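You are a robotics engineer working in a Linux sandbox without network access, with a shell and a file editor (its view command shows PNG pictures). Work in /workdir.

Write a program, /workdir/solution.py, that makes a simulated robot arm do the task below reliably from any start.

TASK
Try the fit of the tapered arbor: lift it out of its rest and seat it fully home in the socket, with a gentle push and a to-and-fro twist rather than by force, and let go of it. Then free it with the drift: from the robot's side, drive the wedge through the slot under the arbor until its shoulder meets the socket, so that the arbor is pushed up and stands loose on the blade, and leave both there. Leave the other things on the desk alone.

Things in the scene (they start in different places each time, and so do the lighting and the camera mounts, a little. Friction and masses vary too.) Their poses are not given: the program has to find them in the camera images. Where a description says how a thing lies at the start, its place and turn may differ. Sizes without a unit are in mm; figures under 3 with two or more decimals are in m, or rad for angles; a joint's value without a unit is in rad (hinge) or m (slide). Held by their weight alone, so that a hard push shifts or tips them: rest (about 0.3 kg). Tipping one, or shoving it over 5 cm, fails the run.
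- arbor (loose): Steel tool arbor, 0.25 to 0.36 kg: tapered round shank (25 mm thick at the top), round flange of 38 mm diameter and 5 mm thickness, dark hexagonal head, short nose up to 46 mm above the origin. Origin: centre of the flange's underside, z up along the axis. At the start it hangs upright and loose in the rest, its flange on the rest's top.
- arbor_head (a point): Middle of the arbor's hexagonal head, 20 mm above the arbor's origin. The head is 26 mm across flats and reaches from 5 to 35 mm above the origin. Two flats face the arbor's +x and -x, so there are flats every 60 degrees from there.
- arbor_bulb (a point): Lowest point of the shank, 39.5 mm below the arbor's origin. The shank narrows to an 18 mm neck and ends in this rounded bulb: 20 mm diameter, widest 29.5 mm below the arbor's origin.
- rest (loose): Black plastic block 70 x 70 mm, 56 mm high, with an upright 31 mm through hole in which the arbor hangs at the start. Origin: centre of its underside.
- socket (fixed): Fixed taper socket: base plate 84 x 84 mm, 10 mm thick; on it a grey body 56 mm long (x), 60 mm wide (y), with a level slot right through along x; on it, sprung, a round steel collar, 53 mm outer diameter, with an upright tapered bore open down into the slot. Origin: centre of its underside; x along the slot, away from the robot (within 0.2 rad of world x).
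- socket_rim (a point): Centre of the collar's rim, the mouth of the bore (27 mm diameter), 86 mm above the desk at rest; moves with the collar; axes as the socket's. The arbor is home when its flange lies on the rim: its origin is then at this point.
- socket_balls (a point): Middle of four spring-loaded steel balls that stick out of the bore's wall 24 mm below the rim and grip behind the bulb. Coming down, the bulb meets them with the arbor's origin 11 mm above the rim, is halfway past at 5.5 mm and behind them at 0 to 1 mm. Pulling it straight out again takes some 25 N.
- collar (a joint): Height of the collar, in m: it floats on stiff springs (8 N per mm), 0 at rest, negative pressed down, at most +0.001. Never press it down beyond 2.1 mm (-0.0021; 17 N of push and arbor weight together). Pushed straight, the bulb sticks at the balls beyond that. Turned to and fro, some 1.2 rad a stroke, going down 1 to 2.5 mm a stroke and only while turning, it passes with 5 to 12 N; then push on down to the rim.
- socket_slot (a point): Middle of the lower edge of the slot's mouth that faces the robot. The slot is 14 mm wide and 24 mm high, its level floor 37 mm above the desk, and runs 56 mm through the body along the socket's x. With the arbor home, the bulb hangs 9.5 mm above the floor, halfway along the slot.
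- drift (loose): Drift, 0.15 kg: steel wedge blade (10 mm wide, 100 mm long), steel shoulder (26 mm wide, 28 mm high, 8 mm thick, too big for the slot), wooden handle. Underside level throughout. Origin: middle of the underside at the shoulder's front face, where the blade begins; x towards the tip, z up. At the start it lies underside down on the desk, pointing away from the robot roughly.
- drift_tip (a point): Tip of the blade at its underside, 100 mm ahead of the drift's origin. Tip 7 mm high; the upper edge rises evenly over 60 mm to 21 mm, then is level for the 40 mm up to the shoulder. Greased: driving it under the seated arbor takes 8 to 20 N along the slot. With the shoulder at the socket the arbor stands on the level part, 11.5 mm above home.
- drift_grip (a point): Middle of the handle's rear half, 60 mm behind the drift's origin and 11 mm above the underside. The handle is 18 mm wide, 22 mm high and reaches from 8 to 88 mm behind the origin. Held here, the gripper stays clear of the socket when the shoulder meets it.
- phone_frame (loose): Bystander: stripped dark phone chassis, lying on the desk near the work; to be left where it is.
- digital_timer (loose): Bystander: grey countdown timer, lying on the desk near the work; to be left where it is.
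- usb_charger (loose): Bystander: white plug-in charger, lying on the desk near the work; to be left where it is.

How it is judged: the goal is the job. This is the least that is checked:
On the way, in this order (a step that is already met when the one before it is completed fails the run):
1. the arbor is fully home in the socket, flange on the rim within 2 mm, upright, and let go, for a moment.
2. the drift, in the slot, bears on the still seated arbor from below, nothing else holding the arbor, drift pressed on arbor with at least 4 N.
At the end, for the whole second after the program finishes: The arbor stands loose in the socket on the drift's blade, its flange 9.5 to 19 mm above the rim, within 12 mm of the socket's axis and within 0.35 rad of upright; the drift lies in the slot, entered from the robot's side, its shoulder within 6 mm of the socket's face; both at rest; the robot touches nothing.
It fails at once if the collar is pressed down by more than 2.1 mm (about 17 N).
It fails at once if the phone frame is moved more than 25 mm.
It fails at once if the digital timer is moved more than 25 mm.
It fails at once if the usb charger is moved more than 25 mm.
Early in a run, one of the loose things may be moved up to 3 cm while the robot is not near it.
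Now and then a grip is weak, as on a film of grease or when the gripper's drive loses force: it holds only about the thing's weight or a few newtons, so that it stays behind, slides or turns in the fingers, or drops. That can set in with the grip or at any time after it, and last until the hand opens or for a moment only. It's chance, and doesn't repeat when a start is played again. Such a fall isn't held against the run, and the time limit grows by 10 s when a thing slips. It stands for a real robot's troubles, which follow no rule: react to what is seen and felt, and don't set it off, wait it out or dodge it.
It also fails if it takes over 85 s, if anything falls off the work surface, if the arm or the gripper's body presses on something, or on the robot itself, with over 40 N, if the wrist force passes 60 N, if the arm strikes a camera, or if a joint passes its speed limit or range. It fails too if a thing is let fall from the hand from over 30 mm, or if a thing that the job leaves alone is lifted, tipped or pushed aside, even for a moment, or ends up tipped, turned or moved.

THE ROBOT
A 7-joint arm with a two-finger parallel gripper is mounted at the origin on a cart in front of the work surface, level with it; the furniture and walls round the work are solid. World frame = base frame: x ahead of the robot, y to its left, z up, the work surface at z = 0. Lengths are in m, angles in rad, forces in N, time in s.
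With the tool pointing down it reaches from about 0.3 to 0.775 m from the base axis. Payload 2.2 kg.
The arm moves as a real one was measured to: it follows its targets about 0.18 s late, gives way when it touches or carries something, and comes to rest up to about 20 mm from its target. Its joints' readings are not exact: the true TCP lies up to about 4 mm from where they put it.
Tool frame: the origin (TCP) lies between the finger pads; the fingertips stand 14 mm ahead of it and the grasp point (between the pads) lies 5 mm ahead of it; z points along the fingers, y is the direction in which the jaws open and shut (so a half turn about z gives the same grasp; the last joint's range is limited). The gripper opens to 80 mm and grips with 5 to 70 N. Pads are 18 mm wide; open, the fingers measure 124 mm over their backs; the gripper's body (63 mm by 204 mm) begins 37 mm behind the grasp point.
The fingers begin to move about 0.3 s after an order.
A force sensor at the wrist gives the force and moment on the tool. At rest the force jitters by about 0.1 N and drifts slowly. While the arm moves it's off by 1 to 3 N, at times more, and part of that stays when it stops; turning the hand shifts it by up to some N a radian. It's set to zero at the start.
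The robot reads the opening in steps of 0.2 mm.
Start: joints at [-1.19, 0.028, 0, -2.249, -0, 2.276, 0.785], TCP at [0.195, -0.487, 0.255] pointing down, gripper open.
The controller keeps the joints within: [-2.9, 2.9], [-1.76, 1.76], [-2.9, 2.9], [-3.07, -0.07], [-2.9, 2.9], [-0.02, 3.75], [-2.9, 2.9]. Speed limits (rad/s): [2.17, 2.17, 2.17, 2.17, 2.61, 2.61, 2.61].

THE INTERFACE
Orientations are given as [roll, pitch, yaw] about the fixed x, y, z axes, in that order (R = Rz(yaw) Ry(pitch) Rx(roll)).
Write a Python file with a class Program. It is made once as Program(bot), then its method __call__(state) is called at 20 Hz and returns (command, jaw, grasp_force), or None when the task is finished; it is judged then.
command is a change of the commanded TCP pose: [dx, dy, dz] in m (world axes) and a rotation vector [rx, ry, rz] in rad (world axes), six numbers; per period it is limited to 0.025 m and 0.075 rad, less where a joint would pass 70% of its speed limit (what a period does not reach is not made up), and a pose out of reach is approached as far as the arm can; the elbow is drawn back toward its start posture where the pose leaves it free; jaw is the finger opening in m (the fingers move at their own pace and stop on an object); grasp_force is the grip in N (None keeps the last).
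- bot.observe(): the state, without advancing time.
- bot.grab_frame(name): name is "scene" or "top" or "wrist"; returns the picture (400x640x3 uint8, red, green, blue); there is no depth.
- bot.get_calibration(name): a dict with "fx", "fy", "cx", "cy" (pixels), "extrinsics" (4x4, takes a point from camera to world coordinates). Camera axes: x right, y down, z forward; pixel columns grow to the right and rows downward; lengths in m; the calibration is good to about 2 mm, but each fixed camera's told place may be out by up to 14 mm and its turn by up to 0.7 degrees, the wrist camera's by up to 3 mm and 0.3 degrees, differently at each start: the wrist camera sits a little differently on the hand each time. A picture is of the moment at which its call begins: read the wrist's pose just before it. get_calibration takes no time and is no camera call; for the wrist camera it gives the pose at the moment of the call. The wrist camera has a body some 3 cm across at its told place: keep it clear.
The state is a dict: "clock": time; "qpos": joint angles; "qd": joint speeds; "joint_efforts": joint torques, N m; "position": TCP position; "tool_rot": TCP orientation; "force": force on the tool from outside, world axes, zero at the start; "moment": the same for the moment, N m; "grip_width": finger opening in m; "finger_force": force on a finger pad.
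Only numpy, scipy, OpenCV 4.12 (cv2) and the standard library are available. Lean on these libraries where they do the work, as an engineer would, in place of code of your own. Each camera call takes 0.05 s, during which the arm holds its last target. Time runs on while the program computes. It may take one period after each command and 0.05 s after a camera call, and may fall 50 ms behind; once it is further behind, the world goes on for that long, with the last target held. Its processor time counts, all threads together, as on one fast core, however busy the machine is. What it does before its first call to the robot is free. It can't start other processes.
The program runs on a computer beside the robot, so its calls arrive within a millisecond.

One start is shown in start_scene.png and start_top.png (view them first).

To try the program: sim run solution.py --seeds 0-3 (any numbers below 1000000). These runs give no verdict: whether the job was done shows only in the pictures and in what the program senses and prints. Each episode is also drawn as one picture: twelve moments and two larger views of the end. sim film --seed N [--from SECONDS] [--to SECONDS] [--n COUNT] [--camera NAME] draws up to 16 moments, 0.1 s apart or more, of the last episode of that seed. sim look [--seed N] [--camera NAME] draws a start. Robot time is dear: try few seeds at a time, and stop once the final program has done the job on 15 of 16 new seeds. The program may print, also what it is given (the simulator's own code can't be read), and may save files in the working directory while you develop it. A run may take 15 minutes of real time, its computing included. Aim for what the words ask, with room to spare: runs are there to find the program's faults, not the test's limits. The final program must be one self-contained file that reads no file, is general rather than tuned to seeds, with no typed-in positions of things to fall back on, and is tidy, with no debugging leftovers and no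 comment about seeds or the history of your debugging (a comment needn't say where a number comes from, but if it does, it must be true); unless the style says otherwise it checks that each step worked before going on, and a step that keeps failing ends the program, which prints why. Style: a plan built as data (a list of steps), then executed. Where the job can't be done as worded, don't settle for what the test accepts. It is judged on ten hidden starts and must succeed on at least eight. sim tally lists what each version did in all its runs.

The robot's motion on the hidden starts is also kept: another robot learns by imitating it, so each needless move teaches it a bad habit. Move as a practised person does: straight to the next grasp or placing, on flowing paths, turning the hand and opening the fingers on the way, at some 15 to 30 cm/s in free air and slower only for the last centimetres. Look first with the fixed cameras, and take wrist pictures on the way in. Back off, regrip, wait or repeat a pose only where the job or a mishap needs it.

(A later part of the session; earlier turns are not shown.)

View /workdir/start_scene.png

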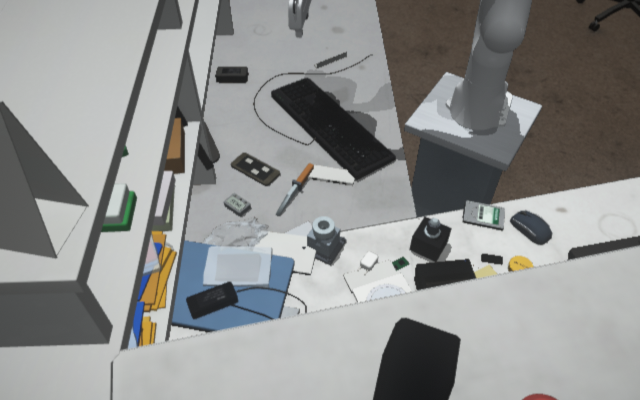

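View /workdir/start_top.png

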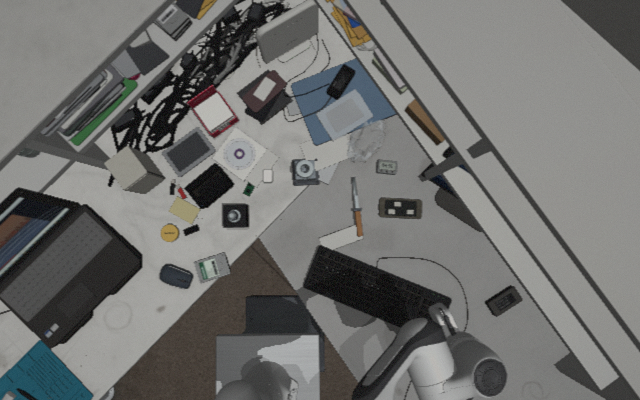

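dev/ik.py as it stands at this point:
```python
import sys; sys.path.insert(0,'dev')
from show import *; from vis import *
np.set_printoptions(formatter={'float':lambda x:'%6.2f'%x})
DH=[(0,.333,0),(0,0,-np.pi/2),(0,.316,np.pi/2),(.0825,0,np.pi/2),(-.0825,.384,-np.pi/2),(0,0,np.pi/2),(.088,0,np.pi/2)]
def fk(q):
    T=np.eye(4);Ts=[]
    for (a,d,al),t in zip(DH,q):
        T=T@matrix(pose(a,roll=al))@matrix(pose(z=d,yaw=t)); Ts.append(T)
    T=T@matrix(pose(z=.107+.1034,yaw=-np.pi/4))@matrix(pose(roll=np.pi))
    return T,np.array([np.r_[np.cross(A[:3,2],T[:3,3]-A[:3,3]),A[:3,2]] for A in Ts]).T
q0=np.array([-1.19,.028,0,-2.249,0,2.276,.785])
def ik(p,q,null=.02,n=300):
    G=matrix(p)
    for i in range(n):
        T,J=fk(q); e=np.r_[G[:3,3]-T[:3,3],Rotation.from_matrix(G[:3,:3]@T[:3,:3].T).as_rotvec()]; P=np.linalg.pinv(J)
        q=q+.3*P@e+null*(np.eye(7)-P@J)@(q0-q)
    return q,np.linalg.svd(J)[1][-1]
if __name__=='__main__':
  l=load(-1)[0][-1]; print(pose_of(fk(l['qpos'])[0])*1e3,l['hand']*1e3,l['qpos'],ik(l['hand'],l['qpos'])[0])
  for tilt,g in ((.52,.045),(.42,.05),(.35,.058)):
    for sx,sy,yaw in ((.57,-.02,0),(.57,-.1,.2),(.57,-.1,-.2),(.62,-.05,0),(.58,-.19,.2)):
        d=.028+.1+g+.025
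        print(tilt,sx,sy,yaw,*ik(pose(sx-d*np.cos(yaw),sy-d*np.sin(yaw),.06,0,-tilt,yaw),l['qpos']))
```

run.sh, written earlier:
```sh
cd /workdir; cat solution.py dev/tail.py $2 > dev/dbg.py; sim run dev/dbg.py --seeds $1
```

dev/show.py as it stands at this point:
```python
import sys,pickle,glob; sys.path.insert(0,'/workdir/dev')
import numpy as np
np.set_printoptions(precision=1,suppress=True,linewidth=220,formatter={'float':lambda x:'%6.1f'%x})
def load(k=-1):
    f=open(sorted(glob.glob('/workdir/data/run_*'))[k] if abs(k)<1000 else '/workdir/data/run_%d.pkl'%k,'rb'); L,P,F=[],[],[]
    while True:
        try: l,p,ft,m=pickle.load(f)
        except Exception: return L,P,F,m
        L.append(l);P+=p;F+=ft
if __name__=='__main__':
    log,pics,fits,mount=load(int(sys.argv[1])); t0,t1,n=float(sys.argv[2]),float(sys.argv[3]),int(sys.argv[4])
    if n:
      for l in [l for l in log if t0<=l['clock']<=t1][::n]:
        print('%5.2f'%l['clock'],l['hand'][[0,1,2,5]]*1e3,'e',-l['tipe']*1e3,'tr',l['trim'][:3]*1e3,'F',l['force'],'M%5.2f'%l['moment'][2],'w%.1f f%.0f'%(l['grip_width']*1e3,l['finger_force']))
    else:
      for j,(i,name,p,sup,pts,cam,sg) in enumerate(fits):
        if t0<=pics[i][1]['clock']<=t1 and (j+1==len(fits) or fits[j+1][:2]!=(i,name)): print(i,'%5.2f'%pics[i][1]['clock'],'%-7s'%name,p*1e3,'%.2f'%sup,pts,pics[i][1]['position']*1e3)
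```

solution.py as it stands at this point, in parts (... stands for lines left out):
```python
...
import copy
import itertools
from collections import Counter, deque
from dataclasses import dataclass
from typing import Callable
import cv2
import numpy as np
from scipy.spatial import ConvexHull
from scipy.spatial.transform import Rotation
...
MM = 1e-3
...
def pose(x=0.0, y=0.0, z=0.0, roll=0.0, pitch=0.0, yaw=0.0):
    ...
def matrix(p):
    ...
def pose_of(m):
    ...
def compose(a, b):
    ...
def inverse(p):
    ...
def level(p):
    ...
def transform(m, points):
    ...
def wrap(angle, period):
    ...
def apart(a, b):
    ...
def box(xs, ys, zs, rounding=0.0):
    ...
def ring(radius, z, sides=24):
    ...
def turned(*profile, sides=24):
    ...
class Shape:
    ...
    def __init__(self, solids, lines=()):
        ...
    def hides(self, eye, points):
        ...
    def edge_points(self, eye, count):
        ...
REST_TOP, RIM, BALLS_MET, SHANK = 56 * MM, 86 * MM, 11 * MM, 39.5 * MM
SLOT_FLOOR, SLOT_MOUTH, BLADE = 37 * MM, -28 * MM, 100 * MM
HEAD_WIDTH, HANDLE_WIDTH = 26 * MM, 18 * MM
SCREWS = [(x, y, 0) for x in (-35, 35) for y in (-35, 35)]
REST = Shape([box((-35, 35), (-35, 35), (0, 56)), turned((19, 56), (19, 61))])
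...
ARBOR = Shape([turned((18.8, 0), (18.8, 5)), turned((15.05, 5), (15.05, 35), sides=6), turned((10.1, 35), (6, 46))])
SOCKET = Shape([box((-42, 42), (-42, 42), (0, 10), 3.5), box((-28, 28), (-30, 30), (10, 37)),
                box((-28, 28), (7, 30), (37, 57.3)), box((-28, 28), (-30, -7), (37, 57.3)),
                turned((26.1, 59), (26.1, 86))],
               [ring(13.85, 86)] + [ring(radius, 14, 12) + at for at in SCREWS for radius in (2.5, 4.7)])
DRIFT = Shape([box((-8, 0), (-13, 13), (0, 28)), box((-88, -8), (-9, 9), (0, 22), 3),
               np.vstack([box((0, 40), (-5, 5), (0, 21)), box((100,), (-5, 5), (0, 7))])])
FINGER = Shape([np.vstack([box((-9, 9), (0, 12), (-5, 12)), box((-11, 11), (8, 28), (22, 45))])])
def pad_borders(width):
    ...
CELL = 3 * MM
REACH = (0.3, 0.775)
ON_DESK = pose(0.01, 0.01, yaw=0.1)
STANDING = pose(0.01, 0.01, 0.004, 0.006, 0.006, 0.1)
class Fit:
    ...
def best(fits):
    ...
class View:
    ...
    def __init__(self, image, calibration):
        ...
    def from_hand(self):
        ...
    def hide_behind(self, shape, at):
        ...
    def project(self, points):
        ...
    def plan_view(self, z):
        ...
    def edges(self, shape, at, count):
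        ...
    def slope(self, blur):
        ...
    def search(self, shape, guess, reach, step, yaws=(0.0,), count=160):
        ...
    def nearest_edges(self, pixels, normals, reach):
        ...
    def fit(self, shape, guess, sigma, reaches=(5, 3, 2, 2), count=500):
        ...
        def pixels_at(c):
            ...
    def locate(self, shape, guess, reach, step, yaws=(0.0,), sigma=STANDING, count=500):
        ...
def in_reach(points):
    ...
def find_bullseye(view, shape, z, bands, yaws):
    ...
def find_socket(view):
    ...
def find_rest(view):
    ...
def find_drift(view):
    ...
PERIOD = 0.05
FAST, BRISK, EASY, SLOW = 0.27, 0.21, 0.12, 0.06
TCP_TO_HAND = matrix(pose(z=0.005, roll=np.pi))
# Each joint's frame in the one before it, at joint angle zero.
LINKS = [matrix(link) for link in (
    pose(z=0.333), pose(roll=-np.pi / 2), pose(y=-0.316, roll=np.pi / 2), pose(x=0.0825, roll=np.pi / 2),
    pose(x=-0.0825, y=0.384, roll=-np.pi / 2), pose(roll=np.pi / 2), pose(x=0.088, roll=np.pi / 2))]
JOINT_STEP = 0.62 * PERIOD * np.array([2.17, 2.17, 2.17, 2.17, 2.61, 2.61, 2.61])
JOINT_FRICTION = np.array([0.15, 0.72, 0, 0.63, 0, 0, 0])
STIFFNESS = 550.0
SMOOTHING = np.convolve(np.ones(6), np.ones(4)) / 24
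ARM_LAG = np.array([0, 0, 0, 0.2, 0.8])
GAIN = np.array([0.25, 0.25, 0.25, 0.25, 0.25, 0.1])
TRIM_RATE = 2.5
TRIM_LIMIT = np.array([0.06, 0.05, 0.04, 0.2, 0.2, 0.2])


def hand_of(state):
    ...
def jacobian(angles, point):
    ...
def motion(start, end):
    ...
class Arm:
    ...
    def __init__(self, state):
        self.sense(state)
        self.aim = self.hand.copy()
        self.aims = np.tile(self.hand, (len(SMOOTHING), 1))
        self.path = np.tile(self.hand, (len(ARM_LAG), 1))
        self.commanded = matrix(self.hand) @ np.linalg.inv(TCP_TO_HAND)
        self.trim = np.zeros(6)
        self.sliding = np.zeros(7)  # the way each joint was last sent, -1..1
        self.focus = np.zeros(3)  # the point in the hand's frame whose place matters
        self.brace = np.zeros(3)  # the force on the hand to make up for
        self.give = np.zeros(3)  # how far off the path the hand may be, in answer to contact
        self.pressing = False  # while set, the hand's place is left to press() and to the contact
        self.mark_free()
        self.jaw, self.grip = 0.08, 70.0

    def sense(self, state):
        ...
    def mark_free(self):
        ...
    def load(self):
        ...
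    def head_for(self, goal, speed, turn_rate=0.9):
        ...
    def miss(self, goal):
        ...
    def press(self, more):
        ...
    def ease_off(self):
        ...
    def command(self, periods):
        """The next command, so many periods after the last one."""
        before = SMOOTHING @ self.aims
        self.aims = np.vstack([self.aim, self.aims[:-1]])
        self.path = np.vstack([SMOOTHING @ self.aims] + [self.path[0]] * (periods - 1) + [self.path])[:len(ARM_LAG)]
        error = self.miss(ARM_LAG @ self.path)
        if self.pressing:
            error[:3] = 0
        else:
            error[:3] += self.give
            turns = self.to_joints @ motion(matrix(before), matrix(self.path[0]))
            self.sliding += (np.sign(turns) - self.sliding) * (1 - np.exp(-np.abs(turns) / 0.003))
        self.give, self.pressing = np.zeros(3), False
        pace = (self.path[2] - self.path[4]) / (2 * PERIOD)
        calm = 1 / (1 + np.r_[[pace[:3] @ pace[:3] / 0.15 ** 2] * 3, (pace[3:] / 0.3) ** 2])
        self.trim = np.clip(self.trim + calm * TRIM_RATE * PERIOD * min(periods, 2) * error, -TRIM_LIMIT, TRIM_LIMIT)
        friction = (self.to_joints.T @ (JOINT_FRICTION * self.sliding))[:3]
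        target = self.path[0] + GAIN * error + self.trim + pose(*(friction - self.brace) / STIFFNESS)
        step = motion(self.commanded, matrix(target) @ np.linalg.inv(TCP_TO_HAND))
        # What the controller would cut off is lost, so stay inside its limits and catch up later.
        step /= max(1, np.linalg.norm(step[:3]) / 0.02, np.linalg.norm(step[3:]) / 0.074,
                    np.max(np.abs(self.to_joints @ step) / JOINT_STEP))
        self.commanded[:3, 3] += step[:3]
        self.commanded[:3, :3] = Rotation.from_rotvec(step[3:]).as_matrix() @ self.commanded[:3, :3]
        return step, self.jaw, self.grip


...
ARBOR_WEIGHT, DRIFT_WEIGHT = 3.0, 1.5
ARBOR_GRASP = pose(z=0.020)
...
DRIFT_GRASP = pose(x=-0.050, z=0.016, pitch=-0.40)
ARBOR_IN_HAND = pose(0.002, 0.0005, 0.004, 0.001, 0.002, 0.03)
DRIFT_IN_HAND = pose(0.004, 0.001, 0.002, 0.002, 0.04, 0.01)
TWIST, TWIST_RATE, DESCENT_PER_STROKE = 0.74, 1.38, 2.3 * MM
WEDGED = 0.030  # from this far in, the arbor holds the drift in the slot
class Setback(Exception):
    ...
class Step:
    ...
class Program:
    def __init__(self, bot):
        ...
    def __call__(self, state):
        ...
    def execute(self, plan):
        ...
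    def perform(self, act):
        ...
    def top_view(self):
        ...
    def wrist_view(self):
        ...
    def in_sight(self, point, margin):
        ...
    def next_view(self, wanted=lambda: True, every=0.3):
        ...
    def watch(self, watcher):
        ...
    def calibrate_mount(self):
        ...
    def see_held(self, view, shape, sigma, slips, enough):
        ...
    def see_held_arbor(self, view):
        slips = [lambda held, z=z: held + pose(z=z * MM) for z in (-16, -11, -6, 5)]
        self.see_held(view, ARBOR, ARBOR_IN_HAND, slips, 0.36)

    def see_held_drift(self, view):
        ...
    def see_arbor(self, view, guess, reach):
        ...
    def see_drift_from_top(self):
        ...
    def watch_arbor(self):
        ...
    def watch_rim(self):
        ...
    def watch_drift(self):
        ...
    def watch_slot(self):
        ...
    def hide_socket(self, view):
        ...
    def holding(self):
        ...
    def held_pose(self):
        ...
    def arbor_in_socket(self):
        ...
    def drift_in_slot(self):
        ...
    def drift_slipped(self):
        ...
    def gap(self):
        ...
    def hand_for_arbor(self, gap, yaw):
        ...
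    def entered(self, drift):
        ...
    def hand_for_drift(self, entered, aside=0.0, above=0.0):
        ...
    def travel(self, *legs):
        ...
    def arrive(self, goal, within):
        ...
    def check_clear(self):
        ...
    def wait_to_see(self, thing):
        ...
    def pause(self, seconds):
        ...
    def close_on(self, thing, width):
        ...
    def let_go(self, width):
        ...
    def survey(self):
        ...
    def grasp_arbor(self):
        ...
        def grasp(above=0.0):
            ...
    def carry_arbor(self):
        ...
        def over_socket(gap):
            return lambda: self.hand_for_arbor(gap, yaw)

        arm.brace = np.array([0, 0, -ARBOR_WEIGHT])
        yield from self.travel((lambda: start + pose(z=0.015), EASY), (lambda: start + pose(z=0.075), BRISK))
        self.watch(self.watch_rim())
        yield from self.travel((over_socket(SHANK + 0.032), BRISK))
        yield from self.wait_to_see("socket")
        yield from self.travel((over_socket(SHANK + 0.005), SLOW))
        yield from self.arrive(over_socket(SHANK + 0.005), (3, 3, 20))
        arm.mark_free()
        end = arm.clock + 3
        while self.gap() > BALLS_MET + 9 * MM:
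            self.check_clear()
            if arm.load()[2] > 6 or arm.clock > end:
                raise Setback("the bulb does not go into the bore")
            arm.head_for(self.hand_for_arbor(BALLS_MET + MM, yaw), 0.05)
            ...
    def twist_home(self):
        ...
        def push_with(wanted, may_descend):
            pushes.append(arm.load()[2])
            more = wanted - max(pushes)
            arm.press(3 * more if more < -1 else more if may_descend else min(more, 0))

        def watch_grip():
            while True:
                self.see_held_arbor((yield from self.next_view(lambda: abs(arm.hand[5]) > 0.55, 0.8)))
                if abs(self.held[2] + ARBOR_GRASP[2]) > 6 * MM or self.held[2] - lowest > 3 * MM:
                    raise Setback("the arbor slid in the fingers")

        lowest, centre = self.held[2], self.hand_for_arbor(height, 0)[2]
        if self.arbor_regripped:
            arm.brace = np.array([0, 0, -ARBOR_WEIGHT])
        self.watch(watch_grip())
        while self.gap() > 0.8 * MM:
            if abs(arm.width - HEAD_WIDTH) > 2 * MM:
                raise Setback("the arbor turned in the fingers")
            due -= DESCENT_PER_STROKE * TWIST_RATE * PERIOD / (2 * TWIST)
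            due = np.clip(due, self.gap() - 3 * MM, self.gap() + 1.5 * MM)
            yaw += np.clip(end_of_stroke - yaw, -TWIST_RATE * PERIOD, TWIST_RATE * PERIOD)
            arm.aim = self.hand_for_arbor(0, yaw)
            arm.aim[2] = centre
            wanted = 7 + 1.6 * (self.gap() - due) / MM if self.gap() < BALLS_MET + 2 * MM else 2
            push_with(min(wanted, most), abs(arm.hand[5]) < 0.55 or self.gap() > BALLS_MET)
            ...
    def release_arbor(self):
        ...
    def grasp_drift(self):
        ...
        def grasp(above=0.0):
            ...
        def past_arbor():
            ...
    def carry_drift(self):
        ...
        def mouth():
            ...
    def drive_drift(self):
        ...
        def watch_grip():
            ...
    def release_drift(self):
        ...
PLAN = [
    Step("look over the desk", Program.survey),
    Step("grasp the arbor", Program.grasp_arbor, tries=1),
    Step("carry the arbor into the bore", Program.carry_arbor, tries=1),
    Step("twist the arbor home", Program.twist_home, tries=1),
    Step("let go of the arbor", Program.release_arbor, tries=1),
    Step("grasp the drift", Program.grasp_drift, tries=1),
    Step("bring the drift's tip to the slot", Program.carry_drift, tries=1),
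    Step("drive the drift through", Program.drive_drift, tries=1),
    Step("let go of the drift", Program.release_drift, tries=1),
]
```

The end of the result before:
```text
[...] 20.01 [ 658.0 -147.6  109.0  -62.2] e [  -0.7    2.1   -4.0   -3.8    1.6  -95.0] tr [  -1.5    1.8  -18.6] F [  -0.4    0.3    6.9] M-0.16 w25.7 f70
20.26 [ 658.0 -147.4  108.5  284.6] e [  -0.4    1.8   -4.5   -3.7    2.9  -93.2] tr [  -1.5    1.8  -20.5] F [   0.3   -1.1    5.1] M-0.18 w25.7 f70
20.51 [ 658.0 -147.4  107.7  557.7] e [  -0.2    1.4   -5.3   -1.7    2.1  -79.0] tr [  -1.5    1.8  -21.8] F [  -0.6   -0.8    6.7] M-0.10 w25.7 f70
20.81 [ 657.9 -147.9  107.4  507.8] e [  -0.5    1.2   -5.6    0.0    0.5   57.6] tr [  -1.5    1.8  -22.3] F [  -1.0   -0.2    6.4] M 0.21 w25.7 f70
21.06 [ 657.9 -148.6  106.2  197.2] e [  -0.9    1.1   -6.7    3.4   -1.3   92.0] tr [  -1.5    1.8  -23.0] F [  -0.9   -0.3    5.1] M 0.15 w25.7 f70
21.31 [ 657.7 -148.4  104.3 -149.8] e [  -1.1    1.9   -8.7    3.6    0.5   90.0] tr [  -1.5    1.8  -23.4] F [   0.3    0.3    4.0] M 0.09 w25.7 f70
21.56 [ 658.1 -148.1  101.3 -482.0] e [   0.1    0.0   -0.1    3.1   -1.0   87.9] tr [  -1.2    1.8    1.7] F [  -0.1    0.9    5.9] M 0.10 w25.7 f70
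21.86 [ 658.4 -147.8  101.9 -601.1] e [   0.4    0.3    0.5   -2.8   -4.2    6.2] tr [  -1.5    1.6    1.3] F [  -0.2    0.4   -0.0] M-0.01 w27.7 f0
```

```bash
cd /workdir; cat > dev/lag.py <<'E'
import sys; sys.path.insert(0,'dev')
from show import *; from ik import *
np.set_printoptions(formatter={'float':lambda x:'%7.3f'%x})
from scipy.ndimage import gaussian_filter1d as gf
for run in (-3,-2,-1):
  log=load(run)[0]
  t=np.array([l['clock'] for l in log]);X=np.array([l['hand'] for l in log]);C=np.array([l['cmd'] for l in log]);Q=np.array([l['qpos'] for l in log]);jaw=np.array([l['jaw'] for l in log]);F=np.array([l['force'] for l in log])
  Js=np.array([fk(q)[1] for q in Q]); S=np.zeros_like(Q)
  for k in range(1,len(t)):
    d=Q[k]-Q[k-1]; S[k]=S[k-1]+(np.sign(d)-S[k-1])*(1-np.exp(-abs(d)/.001))
  g=t[np.flatnonzero(np.diff((jaw==0)*1))]
  free=(t<g[0])|((t>g[0]+1.2)&(t<g[0]+3.5))|((t>g[1]+.8)&(t<g[2]))|((t>g[2]+1.2)&(t<g[2]+3.5)); hold=((t>g[0])&(t<g[1]))*3.+(t>g[2])*1.5
  T=np.arange(0,t[-1],.01); ip=lambda A:np.array([np.interp(T,t,a) for a in A.reshape(len(t),-1).T]).T.reshape((len(T),)+A.shape[1:])
  Xf,Jf,Sf,fr,hf=ip(X),ip(Js),ip(S),ip(free*1.)>.99,ip(hold); P=np.linalg.pinv(Jf)
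  for dl in (.06,.1,.14):
    Cd=C[np.clip(np.searchsorted(t,T-dl,'right')-1,0,None)]
    b=gf(Cd-Xf,6,axis=0)[:,:3]; V=np.gradient(Xf[:,:3],.01,axis=0); Ac=np.gradient(V,.01,axis=0)
    A=np.concatenate([(P.transpose(0,2,1)[:,:3]*Sf[:,None])[...,[0,1,3,5]],V[...,None]*np.eye(3),Ac[...,None]*np.eye(3),(hf[:,None]*[0,0,1])[...,None],np.tile(np.eye(3),(len(T),1,1))],2)
    A=gf(A,6,axis=0)[fr].reshape(-1,14); b=b[fr].ravel(); x=np.linalg.lstsq(A,b,rcond=None)[0]; print(run,dl,(b-A@x).reshape(-1,3).std(0)*1e3,x*1e3)
E
python3 dev/lag.py
```

```text
-3 0.06 [  3.473   2.298   2.480] [  0.040   1.577   1.284   0.027 160.723 147.120 145.901  19.716  14.371  17.581   1.829   0.738   0.528   2.178]
-3 0.1 [  3.025   2.134   2.160] [  0.021   1.588   1.366   0.041 120.585 108.153 112.691  14.035   9.615  12.657   1.688   0.627   0.457   2.629]
-3 0.14 [  2.711   2.041   2.005] [  0.013   1.571   1.426   0.023  81.767  69.322  78.568   8.799   5.654   8.185   1.633   0.421   0.385   2.805]
-2 0.06 [  3.310   2.094   2.299] [  0.462   1.735   1.239   0.069 151.890 142.765 142.475  17.363  15.091  17.152   1.628   1.061   0.372   2.764]
-2 0.1 [  2.929   1.891   1.960] [  0.437   1.752   1.281   0.090 113.742 104.584 110.215  12.037  10.250  12.546   1.492   0.857   0.329   3.200]
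-2 0.14 [  2.688   1.886   1.814] [  0.405   1.749   1.325   0.095  74.874  65.879  75.512   7.503   6.345   8.310   1.402   0.678   0.309   3.469]
-1 0.06 [  3.083   1.997   2.306] [ -0.401   1.719   0.936  -0.066 164.774 146.868 141.766  17.769  12.071  15.574   2.290   0.815   1.203   1.953]
-1 0.1 [  2.709   1.818   2.082] [ -0.356   1.707   1.011  -0.116 125.470 107.782 111.659  11.890   7.334  11.168   2.178   0.716   1.137   2.246]
-1 0.14 [  2.453   1.785   2.025] [ -0.319   1.690   1.078  -0.169  85.489  68.297  78.521   7.005   3.579   7.027   2.105   0.635   1.098   2.407]
```

```bash
cd /workdir; python3 - <<'E'
s=open('solution.py').read()
s=s.replace("ARM_LAG = np.array([0, 0, 0, 0.2, 0.8])","ARM_LAG = np.array([0, 0, 0, 0, 0.35, 0.65])\nINERTIA = 0.006  # s^2: lead per unit of acceleration")
s=s.replace("JOINT_FRICTION = np.array([0.15, 0.72, 0, 0.63, 0, 0, 0])","JOINT_FRICTION = np.array([0, 0.72, 0, 0.58, 0, 0, 0])")
a=s.index("        before = SMOOTHING @ self.aims"); b=s.index("        step = motion(self.commanded")
s=s[:a]+'''        self.aims = np.vstack([self.aim, self.aims[:-1]])
        point, last, last_but_one = (np.roll(np.r_[SMOOTHING, 0, 0], k) @ self.aims for k in range(3))
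        self.path = np.vstack([point] + [last] * (periods - 1) + [self.path])[:len(ARM_LAG)]
        error = self.miss(ARM_LAG @ self.path)
        error[:3] += self.give
        error[2] *= not self.pressing
        pace = (self.path[3] - self.path[5]) / (2 * PERIOD)
        calm = 1 / (1 + np.r_[[pace[:3] @ pace[:3] / 0.12 ** 2] * 3, (pace[3:] / 0.3) ** 2])
        correction = calm * TRIM_RATE * PERIOD * min(periods, 2) * error
        self.trim = np.clip(self.trim + correction, -TRIM_LIMIT, TRIM_LIMIT)
        if not self.pressing:
            turns = self.to_joints @ motion(matrix(last), matrix(point + correction))
            self.sliding += (np.sign(turns) - self.sliding) * (1 - np.exp(-np.abs(turns) / 0.004))
        self.give, self.pressing = np.zeros(3), False
        friction = (self.to_joints.T @ (JOINT_FRICTION * self.sliding))[:3]
        lead = (friction - self.brace) / STIFFNESS + INERTIA * (point - 2 * last + last_but_one)[:3] / PERIOD ** 2
        target = point + GAIN * error + self.trim + pose(*lead)
'''+s[b:]
s=s.replace("self.aims = np.tile(self.hand, (len(SMOOTHING), 1))","self.aims = np.tile(self.hand, (len(SMOOTHING) + 2, 1))")
s=s.replace("# while set, the hand's place is left to press() and to the contact","# while set, the hand's height is left to press()")
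s=s.replace('''            pushes.append(arm.load()[2])
''','''            pushes.append(arm.load()[2])
            arm.give = MM * arm.load() * (1, 1, 0)
''')
s=s.replace('''            wanted = 7 + 1.6 * (self.gap() - due) / MM if self.gap() < BALLS_MET + 2 * MM else 2
''','''            wanted = 7 + 1.6 * (min(self.gap(), BALLS_MET) - due) / MM
''')
s=s.replace('''            due = np.clip(due, self.gap() - 3 * MM, self.gap() + 1.5 * MM)
''','''            due = min(np.clip(due, self.gap() - 3 * MM, self.gap() + 1.5 * MM), BALLS_MET)
''')
s=s.replace("ARBOR_IN_HAND, slips, 0.36)","ARBOR_IN_HAND, slips, 0.3)").replace("BALLS_MET + MM, yaw), 0.05)","BALLS_MET + MM, yaw), 0.045)")
open('solution.py','w').write(s)
E
python3 - <<'E'
s=open('/workdir/dev/show.py').read()
s=s.replace("(j+1==len(fits) or fits[j+1][:2]!=(i,name)): print","sup==max(f[3] for f in fits[max(0,j-12):j+12] if f[:2]==(i,name)): print")
open('/workdir/dev/show.py','w').write(s)
E
sh dev/run.sh 4; python3 dev/show.py -1 2.5 99 3
```

```text
seed 4: ran (26.68 s, 0.08 s of it while the program computed)
  peaks (forces smoothed over 0.04 s; joint_speed as a share of its limit): {'wrist_N': 15.7, 'joint_speed': 0.55}
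  printed:
    /workdir/data/run_1799216242769.pkl
      0.1 s  done: look over the desk
      5.0 s  done: grasp the arbor
      8.5 s  done: carry the arbor into the bore
     13.3 s  done: twist the arbor home
     13.7 s  done: let go of the arbor
     17.5 s  done: grasp the drift
     20.7 s  done: bring the drift's tip to the slot
     24.2 s  done: drive the drift through
     25.3 s  done: let go of the drift
seed 4 drawn, picture: /workdir/pics/film_11_4.png
1 run
 2.53 [ 410.4  -32.1  168.8 -417.2] e [  -4.5   -7.5    1.7    5.8   -3.6  -13.8] tr [   0.9    0.0    1.7] F [   1.1   -0.8    0.0] M 0.01 w49.9 f0
 2.73 [ 430.2    6.4  162.2 -338.0] e [  -2.1   -4.4    1.4   -1.7   -2.6    1.8] tr [   1.2    0.6    1.5] F [   3.2   -0.1    0.4] M 0.04 w49.9 f0
 2.88 [ 442.3   31.4  157.1 -274.9] e [  -4.4   -6.2    1.5    0.2    0.7   -7.9] tr [   1.9    1.8    1.3] F [   1.8   -0.5    0.3] M 0.02 w49.9 f0
 3.08 [ 459.0   60.5  151.5 -169.4] e [  -2.5   -1.4    0.9   -1.4   -0.6  -33.4] tr [   2.4    2.1    1.1] F [   3.0   -0.3   -0.6] M 0.01 w49.9 f0
 3.23 [ 469.1   77.7  147.6  -68.5] e [  -0.1    3.8   -0.5    1.8   -1.4  -21.8] tr [   2.9    2.0    1.0] F [   3.6   -1.2   -0.6] M 0.02 w49.9 f0
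 3.43 [ 482.5   98.6  143.4   79.1] e [  -1.2    0.8   -0.2    7.7   -6.4  -52.3] tr [   3.0    1.5    1.1] F [   4.9   -1.3    0.1] M 0.03 w49.9 f0
 3.63 [ 491.1  111.8  136.0  202.7] e [  -0.6   -0.2   -1.9    3.9   -5.0  -31.7] tr [   3.1    1.3    1.6] F [   4.3    0.2   -0.2] M 0.06 w49.9 f0
 3.78 [ 493.6  117.3  127.2  245.2] e [  -1.0   -0.3   -0.2    3.1    5.2  -29.7] tr [   3.4    1.4    1.7] F [   4.1   -0.2    0.4] M 0.04 w49.9 f0
 3.98 [ 494.5  120.4  110.6  271.2] e [   0.1    1.9    2.2    1.9   10.5  -11.3] tr [   3.5    1.1    1.5] F [   4.0   -1.0   -0.1] M 0.04 w49.9 f0
 4.13 [ 494.4  120.5   98.6  279.9] e [   0.3    1.8    0.5    3.8    8.1   -3.8] tr [   3.4    0.5    0.8] F [   4.2   -1.2   -0.2] M 0.04 w49.9 f0
 4.33 [ 494.0  119.2   83.9  285.0] e [   0.5    0.3    0.5    5.0    5.4    1.8] tr [   3.1    0.2    0.6] F [   4.3   -0.8   -0.6] M 0.04 w49.9 f0
 4.48 [ 493.7  119.0   77.7  286.1] e [   0.3   -0.0   -1.4    3.9    4.3    3.7] tr [   3.0    0.2    0.9] F [   3.9   -0.8   -0.4] M 0.04 w49.9 f0
 4.63 [ 493.6  119.5   75.0  289.0] e [   0.4    0.2   -0.9    0.2    2.8    4.3] tr [   2.9    0.2    1.3] F [   4.3   -0.6   -0.1] M 0.04 w49.9 f0
 4.78 [ 493.7  119.9   74.6  292.3] e [   0.6    0.4   -1.1   -3.8    1.8    3.6] tr [   2.7    0.0    1.7] F [   4.0   -0.8    0.4] M 0.04 w43.8 f0
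 4.93 [ 493.9  119.4   74.2  295.9] e [   0.8   -0.1   -1.4   -7.0    1.4    6.3] tr [   2.4    0.0    2.2] F [   4.2   -0.5    0.3] M 0.04 w29.3 f0
 5.08 [ 493.9  119.6   74.2  296.4] e [   0.8    0.1   -1.4   -5.4    1.4    6.8] tr [   2.1   -0.0    2.7] F [   4.8   -0.3   -1.9] M 0.05 w25.7 f70
 5.23 [ 493.0  119.4   75.6  294.1] e [   0.0   -0.1   -0.6    2.1    1.4    4.5] tr [   2.0   -0.0    3.1] F [   4.4   -0.9   -3.6] M 0.04 w25.7 f70
 5.38 [ 493.5  119.3   82.5  291.8] e [   0.5   -0.2    0.7    4.8   -6.6    2.1] tr [   1.9    0.0    3.0] F [   3.5   -0.6   -3.7] M 0.04 w25.7 f70
 5.53 [ 494.5  119.3   98.0  290.2] e [   1.4   -0.2   -0.6    2.9   -6.4    0.6] tr [   1.7    0.1    3.0] F [   4.1   -0.6   -4.4] M 0.05 w25.7 f70
 5.68 [ 495.6  117.2  120.9  293.2] e [   2.0   -1.7   -3.8   -3.0   -4.2    2.5] tr [   1.5    0.2    3.3] F [   4.0   -0.1   -2.3] M 0.04 w25.7 f70
 5.83 [ 502.5  108.6  142.2  308.5] e [   2.2   -2.9   -3.4  -10.8   -6.4    5.1] tr [   1.2    0.6    3.9] F [   3.1   -0.9   -1.9] M 0.03 w25.7 f70
 5.98 [ 517.7   93.7  154.7  337.7] e [   1.0    0.3    0.6  -14.8   -8.8    3.4] tr [   1.0    0.7    4.0] F [   4.1   -0.7   -2.7] M 0.04 w25.7 f70
 6.13 [ 535.5   72.5  161.5  373.6] e [  -2.2    2.1    4.0  -13.5   -6.1   -0.0] tr [   1.1    0.5    3.7] F [   3.9   -0.1   -3.4] M 0.05 w25.7 f70
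 6.28 [ 556.2   47.3  164.1  411.3] e [  -2.5   -0.0    3.4  -10.0   -1.7   -2.0] tr [   1.4    0.5    3.3] F [   3.1   -0.8   -2.8] M 0.04 w25.7 f70
 6.48 [ 582.8   17.5  164.8  454.3] e [  -4.0    1.1   -0.3   -5.3    2.4  -12.0] tr [   1.9    0.5    3.2] F [   3.9   -0.9   -3.1] M 0.04 w25.7 f70
 6.68 [ 607.2   -6.4  168.0  505.4] e [  -0.7    0.4   -0.3   -2.4    5.1   -0.3] tr [   2.1    0.5    3.3] F [   4.6   -0.6   -2.8] M 0.06 w25.7 f70
 6.83 [ 624.0  -24.7  171.0  533.3] e [  -2.4    2.7   -0.0   -1.9    4.3   -5.3] tr [   2.6   -0.0    3.3] F [   4.8    0.4   -3.0] M 0.06 w25.7 f70
 7.03 [ 646.7  -50.8  174.0  571.1] e [  -2.0    1.9    0.3   -1.0    3.7   -3.0] tr [   2.7   -0.2    3.2] F [   5.4   -1.0   -2.5] M 0.05 w25.7 f70
 7.18 [ 658.4  -63.7  171.7  588.1] e [  -0.3    0.4   -1.6    0.1    2.9   -0.9] tr [   3.3   -0.7    3.4] F [   5.3   -0.8   -2.6] M 0.05 w25.7 f70
 7.38 [ 668.5  -71.7  164.4  600.2] e [   2.3    0.5   -1.0    1.4    2.3    0.4] tr [   2.8   -1.1    4.1] F [   5.3   -0.5   -2.7] M 0.04 w25.7 f70
 7.58 [ 667.9  -72.6  155.8  602.9] e [   1.2   -0.7   -0.9    9.8    9.3    2.9] tr [   2.0   -1.0    4.8] F [   4.5   -0.3   -3.2] M 0.05 w25.7 f70
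 7.73 [ 667.1  -72.5  151.7  602.7] e [  -0.1   -0.9    1.8   13.3   11.5    2.7] tr [   1.9   -0.7    4.3] F [   4.9   -0.3   -2.8] M 0.04 w25.7 f70
 7.93 [ 666.8  -72.3  144.5  602.1] e [  -0.7   -1.0    2.0    9.1    4.3    2.1] tr [   2.1   -0.2    3.5] F [   4.8    0.6   -2.8] M 0.04 w25.7 f70
 8.08 [ 666.5  -72.3  138.1  602.1] e [  -1.1   -1.1   -0.0    6.8    1.8    2.1] tr [   2.5    0.1    3.1] F [   4.7   -0.4   -3.1] M 0.05 w25.7 f70
 8.28 [ 666.7  -71.6  129.4  603.4] e [  -1.0   -0.5    0.3    4.3    0.9    3.4] tr [   2.9    0.5    3.1] F [   4.9    0.2   -2.5] M 0.04 w25.7 f70
 8.48 [ 667.2  -70.8  122.6  604.1] e [  -0.5   -0.0    0.1    2.4    0.1    4.1] tr [   3.1    0.7    2.4] F [   4.4    0.0   -2.8] M 0.04 w25.7 f70
 8.63 [ 667.3  -70.4  118.7  603.9] e [  -0.6   -0.0    0.6    2.1    0.0    3.9] tr [   3.0    0.7   -0.2] F [   4.7   -0.6   -3.0] M 0.05 w25.7 f70
 8.78 [ 667.7  -70.4  115.5  589.7] e [  -0.3   -0.3   -0.8    3.8   -3.5    7.3] tr [   3.0    1.0   -2.6] F [   4.4    0.7   -0.3] M 0.08 w25.7 f70
 8.93 [ 667.7  -69.7  114.6  494.2] e [  -0.3    0.1   -1.5    4.8   -3.4   10.0] tr [   2.5    1.3   -3.6] F [   3.8    0.3   -0.1] M 0.11 w25.7 f70
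 9.08 [ 667.6  -69.2  114.3  323.7] e [  -0.5    0.6   -1.7   -0.4    0.5   23.9] tr [   2.0    1.2   -5.1] F [   3.1   -0.9    1.4] M 0.10 w25.7 f70
 9.23 [ 667.5  -68.8  114.2  125.2] e [  -0.7    1.2   -1.9   -5.5    0.9   32.3] tr [   1.3    0.7   -6.3] F [   3.2   -1.2    0.9] M 0.10 w25.7 f70
 9.38 [ 667.3  -68.5  114.0  -80.4] e [  -0.9    1.5   -2.1   -6.3   -1.6   33.7] tr [   0.7    0.2   -7.6] F [   2.3   -0.2    1.4] M 0.10 w25.7 f70
 9.53 [ 667.2  -68.4  113.8 -287.2] e [  -1.0    1.8   -2.2   -4.9   -3.4   34.0] tr [  -0.1   -0.2   -8.8] F [   2.1   -0.1    2.3] M 0.10 w25.7 f70
 9.68 [ 667.2  -68.1  113.7 -478.3] e [  -1.0    2.2   -2.4   -4.1   -5.0   45.0] tr [  -0.9   -0.8   -9.9] F [   1.8   -0.0    2.6] M 0.08 w25.7 f70
 9.88 [ 667.3  -68.1  113.5 -572.5] e [  -0.9    2.3   -2.6   -4.1   -6.5   62.8] tr [  -2.2   -1.4  -10.2] F [   1.7    1.0    3.2] M 0.05 w25.7 f70
10.03 [ 667.2  -68.0  113.3 -541.8] e [  -1.0    2.3   -2.8   -3.2   -5.7  -12.9] tr [  -3.4   -2.2  -10.5] F [   0.6   -0.9    3.8] M-0.12 w25.7 f70
10.18 [ 667.1  -68.6  112.5 -390.2] e [  -1.1    1.6   -3.6    2.0   -3.0  -19.4] tr [  -4.6   -2.4   -9.6] F [   1.1    1.2    6.8] M-0.11 w25.7 f70
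10.33 [ 667.0  -69.0  112.4 -196.6] e [  -1.2    1.0   -3.7    6.1   -2.0  -32.8] tr [  -5.4   -2.3   -9.1] F [   2.1    0.5    4.8] M-0.12 w25.7 f70
10.48 [ 667.0  -69.2  112.2    8.4] e [  -1.1    0.6   -3.8    5.2   -2.9  -34.8] tr [  -5.9   -2.2   -9.5] F [   2.9    0.4    4.6] M-0.11 w25.7 f70
10.63 [ 667.0  -69.4  112.1  215.3] e [  -1.0    0.4   -3.9    2.7   -3.5  -34.9] tr [  -6.1   -2.1  -10.2] F [   3.6   -0.2    3.7] M-0.10 w25.7 f70
10.78 [ 666.9  -69.5  112.2  417.7] e [  -1.0    0.3   -3.8    1.1   -3.9  -38.9] tr [  -5.9   -2.1  -11.4] F [   5.4    0.0    2.4] M-0.07 w25.7 f70
10.93 [ 666.9  -69.7  112.3  556.1] e [  -1.0    0.0   -3.8    0.6   -5.9  -61.2] tr [  -5.2   -1.6  -12.5] F [   6.4    1.1    2.4] M-0.04 w25.7 f70
11.13 [ 666.9  -69.7  112.3  566.0] e [  -1.0   -0.0   -3.8    0.7   -6.1    1.5] tr [  -4.2   -1.0  -12.5] F [   6.2    0.8    2.9] M 0.16 w25.7 f70
11.28 [ 666.9  -69.7  112.1  452.0] e [  -1.1    0.0   -4.0   -1.2   -4.3   12.1] tr [  -3.3   -0.5  -14.1] F [   6.2    0.4    4.1] M 0.20 w25.7 f70
11.43 [ 666.8  -69.3  111.6  266.1] e [  -1.2    0.6   -4.4   -3.3   -2.6   33.2] tr [  -2.9   -0.4  -15.0] F [   5.6    0.0    5.4] M 0.19 w25.7 f70
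11.58 [ 666.8  -69.1  111.6   62.6] e [  -1.2    0.8   -4.4   -2.2   -3.3   36.7] tr [  -2.4   -0.4  -16.1] F [   4.6   -0.3    3.4] M 0.19 w25.7 f70
11.73 [ 666.8  -69.1  111.3 -144.4] e [  -1.3    1.0   -4.7    1.2   -3.5   36.7] tr [  -2.2   -0.7  -17.5] F [   4.2    0.3    4.2] M 0.17 w25.7 f70
11.88 [ 666.7  -69.0  110.9 -350.9] e [  -1.4    1.1   -5.1    4.5   -2.8   37.2] tr [  -2.5   -1.0  -18.5] F [   2.4   -0.3    5.7] M 0.17 w25.7 f70
12.03 [ 666.7  -68.9  110.6 -522.0] e [  -1.4    1.4   -5.5    4.7   -2.3   55.0] tr [  -2.5   -1.3  -19.2] F [   4.0   -0.5    5.1] M 0.10 w25.7 f70
12.23 [ 666.7  -68.8  110.4 -570.9] e [  -1.4    1.5   -5.7    3.5   -2.5   38.4] tr [  -2.6   -1.7  -19.2] F [   3.4    0.4    5.2] M 0.03 w25.7 f70
12.38 [ 666.6  -68.4  110.1 -503.0] e [  -1.5    1.8   -5.9    1.7   -2.7    3.1] tr [  -2.9   -2.2  -19.5] F [   2.5   -0.6    7.2] M-0.17 w25.7 f70
12.53 [ 666.3  -68.2  109.3 -329.1] e [  -1.8    1.9   -6.7   -3.2   -1.8  -27.2] tr [  -3.1   -2.9  -19.7] F [   3.7   -0.5    6.9] M-0.12 w25.7 f70
12.68 [ 666.1  -68.4  108.6 -128.3] e [  -2.0    1.6   -7.4   -3.6    0.3  -33.5] tr [  -2.3   -3.1  -20.1] F [   6.8    0.8    4.8] M-0.11 w25.7 f70
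12.83 [ 666.2  -68.6  107.7   78.7] e [  -1.9    1.3   -8.3   -3.9    1.1  -33.5] tr [  -1.0   -3.2  -21.2] F [   7.2    0.4    3.2] M-0.08 w25.7 f70
12.98 [ 666.6  -68.8  106.3  287.0] e [  -1.4    0.9   -9.8   -5.2    2.6  -32.1] tr [   0.3   -3.4  -21.9] F [   7.8    0.1    3.6] M-0.04 w25.7 f70
13.13 [ 667.3  -69.1  104.0  480.3] e [  -0.6    0.7  -12.0   -4.4    3.7  -41.1] tr [   1.5   -3.2  -22.2] F [   7.0    0.6    2.4] M 0.03 w25.7 f70
13.28 [ 667.6  -69.1  103.5  575.0] e [  -0.0   -0.0   -0.0   -2.3    2.6  -62.5] tr [   3.1   -1.1    4.0] F [   5.0    2.0    5.1] M-0.02 w25.7 f70
13.48 [ 667.8  -69.2  104.0  565.7] e [   0.3   -0.0    0.5   -2.4    2.7   20.8] tr [   3.0   -1.1    3.9] F [   3.4    1.5    2.4] M 0.12 w25.7 f70
13.63 [ 667.8  -69.2  104.0  527.3] e [   0.3   -0.0    0.4   -2.1    2.4   40.5] tr [   2.9   -1.0    3.7] F [   4.0    0.6   -0.2] M 0.05 w27.7 f0
13.83 [ 667.5  -71.6  103.7  490.0] e [  -0.1   -2.5    0.2   -1.6    2.8   26.0] tr [   2.9   -0.2    3.6] F [   4.8   -0.5    0.1] M 0.03 w42.9 f0
13.98 [ 667.5  -71.6  103.7  477.1] e [  -0.1   -2.5   -0.2   -0.3    2.0   13.1] tr [   2.9    0.8    3.6] F [   4.4   -0.3   -0.0] M 0.03 w44.0 f0
14.13 [ 668.4  -70.1  108.9  468.4] e [   0.9   -1.0   -0.6   -1.1   -1.4    4.4] tr [   2.8    1.2    3.7] F [   4.8    0.2   -0.8] M 0.04 w42.0 f0
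14.28 [ 668.9  -70.0  125.5  463.3] e [   1.4   -0.7   -3.3   -1.9   -2.3   -0.5] tr [   2.6    1.3    4.0] F [   4.2   -0.4   -1.0] M 0.05 w40.2 f0
14.43 [ 667.3  -76.5  145.8  445.1] e [   2.8   -2.3   -4.7   -6.8   -4.1  -10.7] tr [   2.3    1.6    4.7] F [   5.6   -0.7    1.1] M 0.07 w40.0 f0
14.58 [ 657.4  -91.6  159.0  403.4] e [   2.8   -0.1   -0.9   -1.5   11.5  -24.2] tr [   1.9    1.8    5.0] F [   4.5   -0.0    1.5] M 0.06 w40.0 f0
14.73 [ 644.3 -116.2  164.5  359.4] e [   4.9    1.3    2.0    3.6   15.8  -25.9] tr [   1.5    1.7    4.9] F [   4.4   -0.1    0.2] M 0.04 w40.0 f0
14.88 [ 628.0 -145.4  160.9  319.8] e [   4.0   -1.5   -0.8    5.1   12.0  -22.6] tr [   1.1    1.7    4.9] F [   4.8   -0.4   -0.7] M 0.03 w40.0 f0
15.08 [ 606.1 -177.9  148.2  275.7] e [   1.3   -0.9   -0.9    3.2   22.2  -12.8] tr [   0.8    2.0    5.1] F [   3.1   -1.2   -0.7] M 0.02 w40.0 f0
15.28 [ 590.3 -200.7  135.3  235.4] e [  -0.2    0.4    0.4    3.8    5.1  -13.5] tr [   0.8    2.2    5.2] F [   3.6   -1.7    0.3] M 0.01 w40.0 f0
15.43 [ 576.3 -219.0  126.3  208.3] e [  -0.8    3.1    3.7    3.4   11.7   -5.4] tr [   0.9    1.7    4.7] F [   3.5   -0.7    0.5] M 0.03 w40.0 f0
15.63 [ 558.6 -247.1  111.2  166.7] e [  -0.3    1.1    3.7    1.8    5.0   -2.0] tr [   1.0    1.6    4.3] F [   2.5   -2.0    0.2] M 0.02 w40.0 f0
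15.78 [ 546.5 -265.6   98.2  135.2] e [  -1.5   -2.0   -0.2    2.1    1.1   -6.7] tr [   1.0    1.4    3.8] F [   3.1   -1.4    0.4] M 0.01 w40.0 f0
15.98 [ 530.3 -287.2   81.0   99.7] e [   0.6    3.2    0.7    2.3   10.2    2.8] tr [   0.9    0.9    3.7] F [   1.9   -2.0   -0.6] M-0.01 w40.0 f0
16.18 [ 522.5 -297.5   65.6   83.6] e [  -1.5    1.7   -0.3    0.0    8.6    1.2] tr [   1.2    0.4    3.9] F [   1.6   -1.1   -0.0] M-0.00 w40.0 f0
16.33 [ 520.7 -299.0   52.9   77.7] e [  -3.2    1.2    1.4    1.8    8.0   -2.4] tr [   2.0    0.0    3.5] F [   2.7   -1.4    0.0] M 0.01 w40.0 f0
16.53 [ 523.3 -298.0   37.2   72.4] e [  -1.6    1.9    1.8    4.3    1.4   -6.9] tr [   2.7   -0.6    3.1] F [   3.0   -1.2   -0.2] M 0.03 w40.0 f0
16.68 [ 525.0 -297.8   28.1   69.5] e [  -0.4    1.9   -0.7    5.8   -1.0   -9.7] tr [   2.9   -1.2    2.8] F [   3.1   -1.5    0.4] M 0.02 w40.0 f0
16.88 [ 526.4 -298.7   18.7   74.8] e [   0.0    0.9   -0.7    3.2   -1.4   -4.6] tr [   2.9   -1.8    3.2] F [   2.4   -0.8   -0.0] M 0.02 w40.0 f0
17.03 [ 527.1 -299.6   15.3   83.2] e [   0.2   -0.1   -1.2   -0.1   -1.4    3.8] tr [   2.9   -1.9    3.6] F [   3.2   -1.0    0.4] M 0.01 w40.0 f0
17.18 [ 527.4 -300.3   14.2   91.9] e [   0.2   -0.7   -0.8   -3.5   -1.9   12.4] tr [   2.8   -1.7    4.0] F [   2.4   -0.8    0.3] M 0.01 w40.0 f0
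17.33 [ 528.0 -300.6   15.0   98.3] e [   0.6   -1.1    0.2   -5.8   -3.9   18.9] tr [   2.6   -1.3    4.1] F [   2.7   -0.7    0.4] M 0.02 w29.1 f0
17.48 [ 528.6 -300.8   15.8   98.4] e [   1.2   -1.2    1.0   -5.6   -5.8   19.0] tr [   2.3   -0.9    3.8] F [   3.2   -0.9   -1.3] M 0.03 w17.5 f70
17.63 [ 528.8 -300.9   16.0   91.6] e [   1.5   -1.4    1.2   -3.1   -5.8   12.2] tr [   1.8   -0.3    3.4] F [   2.8   -1.2   -1.2] M 0.01 w17.5 f70
17.78 [ 529.1 -299.9   17.3   83.4] e [   1.7   -0.4    1.0    1.8   -7.4    4.0] tr [   1.1   -0.1    2.9] F [   3.3   -0.8   -1.7] M 0.02 w17.5 f70
17.98 [ 528.4 -299.5   27.6   77.3] e [   1.3   -0.6   -0.3   -3.6  -10.7   -1.9] tr [   0.7    0.0    2.7] F [   2.9   -1.3   -1.5] M 0.00 w17.5 f70
18.13 [ 527.2 -295.6   37.9   70.4] e [   0.9    0.1    0.2   -6.1  -12.5   -5.7] tr [   0.3    0.2    3.0] F [   3.2   -1.8   -1.0] M-0.02 w17.5 f70
18.33 [ 521.5 -277.5   50.6   51.6] e [   1.9   -1.0   -2.8    7.7   -5.6    4.2] tr [   0.1    0.2    3.5] F [   3.4   -1.9   -2.4] M 0.01 w17.5 f70
18.53 [ 513.1 -249.5   59.9   16.2] e [   2.4   -0.9   -1.1    8.8    2.5    6.1] tr [  -0.2    0.2    3.8] F [   3.0   -1.5   -1.3] M-0.01 w17.5 f70
18.68 [ 506.5 -224.3   65.2   -9.6] e [   4.2   -0.7   -1.4    4.8    4.0   14.5] tr [  -1.0    0.5    4.0] F [   1.7   -0.7   -1.4] M 0.01 w17.5 f70
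18.88 [ 494.7 -188.2   71.7  -57.2] e [   2.9    1.6   -1.8    2.6    4.7   10.2] tr [  -1.3    0.2    4.2] F [   1.8   -1.7   -1.0] M 0.06 w17.5 f70
19.03 [ 486.5 -164.8   77.2  -91.5] e [   0.9    4.2   -0.5    3.6    5.6    1.7] tr [  -1.7    0.0    4.5] F [   2.2   -1.2   -1.2] M 0.01 w17.5 f70
19.23 [ 476.2 -130.1   85.4 -133.2] e [   2.5    0.9   -1.6    2.2    7.0   10.1] tr [  -2.0   -0.3    4.7] F [   1.6   -0.2   -1.0] M 0.05 w17.5 f70
19.43 [ 467.7 -101.4   92.7 -170.0] e [  -0.2    0.8   -1.9   -7.4   10.3    3.9] tr [  -2.2   -0.6    5.0] F [   0.8   -1.0   -1.8] M-0.01 w17.5 f70
19.58 [ 466.4  -80.3   98.2 -180.7] e [  -1.0    1.2    0.2   -9.7    5.8    7.6] tr [  -2.0   -0.7    5.1] F [   1.3   -0.8   -1.0] M 0.04 w17.5 f70
19.78 [ 468.5  -56.0  101.0 -186.1] e [  -4.4   -0.3    2.1  -15.6   -0.1    5.8] tr [  -1.4   -0.9    4.7] F [   1.3   -0.0   -1.4] M 0.02 w17.5 f70
19.93 [ 471.1  -40.3  100.3 -193.1] e [  -5.4    2.2    1.9   -2.0   -0.7   -1.0] tr [   0.1   -1.0    4.1] F [   2.1   -0.0   -0.8] M 0.04 w17.5 f70
20.13 [ 476.5  -32.9   94.1 -203.5] e [  -5.0   -3.8    2.3    4.6    1.8  -11.0] tr [   2.2    0.1    3.4] F [   2.0   -0.5   -1.1] M 0.02 w17.5 f70
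20.33 [ 481.8  -29.8   83.6 -200.5] e [  -1.9   -1.2    1.8   -1.0    1.2   -8.0] tr [   3.4    1.0    2.8] F [   2.2   -0.6   -0.9] M 0.03 w17.5 f70
20.48 [ 483.9  -28.0   74.6 -195.4] e [  -1.2    1.1    1.8   -6.7    1.5   -2.7] tr [   3.9    0.9    2.1] F [   1.9   -0.9   -0.6] M 0.04 w17.5 f70
20.68 [ 485.6  -28.9   64.1 -191.1] e [  -0.9    0.5   -0.2   -9.5    1.7    1.4] tr [   4.2    0.4    2.0] F [   1.7   -1.1   -1.2] M 0.01 w17.5 f70
20.83 [ 486.6  -30.6   60.0 -191.3] e [  -0.3   -1.2   -2.0   -7.6    2.2    1.1] tr [   4.4    0.7    2.5] F [   1.8   -1.1   -1.1] M 0.01 w17.5 f70
21.03 [ 488.9  -29.7   59.2 -193.4] e [   1.0   -0.1   -1.7   -0.3    0.0   -1.3] tr [   4.1    1.0    3.5] F [   1.2   -0.9   -1.2] M 0.01 w17.5 f70
21.18 [ 491.2  -28.8   60.2 -194.2] e [   1.4    1.4   -0.1    3.4   -3.8   -2.0] tr [   3.7    0.6    3.7] F [   1.4   -0.4   -1.2] M 0.04 w17.5 f70
21.38 [ 495.8  -32.6   62.0 -195.2] e [  -0.2   -1.6    3.0    1.4  -12.6   -3.2] tr [   3.5    0.9    2.7] F [   2.0   -1.0   -1.1] M 0.01 w17.5 f70
21.53 [ 499.3  -33.6   61.2 -193.4] e [  -0.1   -1.8    2.5   -0.8  -13.0   -1.5] tr [   3.7    1.6    1.7] F [   1.2   -0.8   -1.3] M 0.01 w17.5 f70
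21.73 [ 506.7  -33.0   58.3 -193.0] e [  -0.5    0.7   -1.1    0.7   -7.2   -1.2] tr [   3.9    1.7    1.9] F [   1.7   -0.8   -1.4] M 0.03 w17.5 f70
21.88 [ 512.2  -33.8   56.0 -192.3] e [   0.6    0.8   -2.2    1.1   -4.7   -0.5] tr [   4.0    1.5    2.5] F [   1.3   -0.9   -1.1] M 0.02 w17.5 f70
22.08 [ 521.6  -36.7   53.7 -192.6] e [  -0.3   -0.2   -2.4    0.8   -1.9   -1.0] tr [   4.1    1.6    3.5] F [   2.0   -0.8   -1.0] M 0.00 w17.5 f70
22.23 [ 528.0  -38.1   53.6 -192.3] e [   0.8   -0.5   -2.2    0.7   -1.0   -0.8] tr [   4.2    1.9    4.2] F [   2.0   -0.5   -1.8] M 0.01 w17.5 f70
22.43 [ 534.2  -38.6   53.0 -192.6] e [  -3.3    1.1   -2.8    1.7    5.2   -1.6] tr [   4.9    1.7    5.4] F [  -2.1    0.2   -0.3] M-0.03 w17.5 f70
22.58 [ 536.8  -39.0   53.2 -192.0] e [  -5.4    1.6   -2.5    1.2    8.3   -1.3] tr [   6.8    1.2    6.6] F [  -5.5    0.1   -0.0] M-0.04 w17.5 f70
22.78 [ 542.5  -40.2   53.3 -192.1] e [  -7.8    2.0   -2.6    2.1   19.6   -1.4] tr [   9.9    0.3    8.7] F [ -11.8    1.5    1.7] M-0.04 w17.5 f70
22.93 [ 548.4  -41.4   53.5 -191.5] e [  -5.8    1.5   -2.3    2.0   22.1   -0.6] tr [  12.5   -0.6   10.2] F [ -13.6    1.4    0.4] M-0.06 w17.5 f70
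23.13 [ 564.3  -44.7   54.1 -190.1] e [   2.3   -0.3   -1.8    2.2   14.5   -0.3] tr [  12.8   -0.9   11.4] F [  -9.0    1.0   -1.3] M-0.02 w17.5 f70
23.28 [ 577.3  -47.5   54.8 -188.0] e [  11.3   -2.2   -1.0    0.4   -0.9    1.0] tr [  10.1   -0.2   11.4] F [   0.4   -0.3   -3.9] M 0.02 w17.5 f70
23.48 [ 584.2  -48.7   53.8 -186.7] e [  10.3   -1.8   -2.0   -0.8  -13.0    1.3] tr [   4.7    0.9   11.3] F [   2.0   -1.2   -3.5] M-0.04 w17.5 f70
23.63 [ 584.3  -48.7   53.9 -187.7] e [   6.5   -1.0   -1.9   -0.4  -15.5   -0.1] tr [   2.1    1.3   11.4] F [   1.7   -1.2   -3.5] M-0.02 w17.5 f70
23.83 [ 584.6  -48.9   54.0 -188.7] e [  -1.0    0.3   -1.6   -0.8   -6.9   -0.2] tr [   1.5    1.2   11.4] F [   1.6   -1.4   -3.3] M-0.02 w17.5 f70
23.98 [ 585.6  -49.0   54.4 -189.0] e [  -3.9    1.0   -1.2   -1.1   -1.0    0.1] tr [   2.7    0.8   11.1] F [   0.7   -1.4   -3.9] M-0.06 w17.5 f70
24.18 [ 591.9  -49.4   55.0 -187.5] e [  -0.0   -0.0   -0.0   -1.2   -0.6    1.2] tr [   4.1    0.4    2.0] F [  -7.8   -0.1    1.4] M-0.12 w17.5 f70
24.33 [ 591.6  -49.3   54.3 -186.9] e [  -0.3    0.1   -0.6   -1.3    2.1    1.2] tr [   4.2    0.4    2.2] F [   1.9   -1.2   -1.5] M-0.03 w17.5 f70
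24.48 [ 591.6  -48.8   53.9 -188.7] e [  -0.3    0.7   -1.1    0.1    2.4   -1.0] tr [   4.3    0.2    2.6] F [   1.6   -1.5   -1.6] M-0.10 w17.5 f70
24.63 [ 592.7  -48.2   54.9 -187.4] e [   0.9    1.2   -0.1    0.3   -4.1    0.4] tr [   4.1   -0.1    2.7] F [   1.8   -0.8    0.0] M 0.01 w28.4 f0
24.78 [ 593.1  -47.9   55.2 -186.7] e [   1.2    1.5    0.2    0.4   -5.7    1.1] tr [   3.7   -0.7    2.7] F [   2.0   -0.8    0.3] M 0.03 w39.0 f0
24.93 [ 592.8  -49.4   58.0 -187.0] e [   2.0   -0.2    0.6   -0.7   -8.6    0.8] tr [   3.1   -0.9    2.5] F [   2.1   -1.4   -0.6] M 0.02 w40.0 f0
25.08 [ 589.6  -51.6   70.5 -187.3] e [   4.7   -3.7   -0.6   -2.3  -19.2    0.5] tr [   2.6   -0.5    2.5] F [   2.3   -1.8   -0.7] M 0.00 w40.0 f0
25.23 [ 583.3  -50.1   88.5 -187.0] e [   8.0   -4.2   -5.0   -2.2  -20.7    0.8] tr [   1.5    0.1    3.0] F [   2.3   -0.8    0.7] M 0.01 w40.0 f0
```

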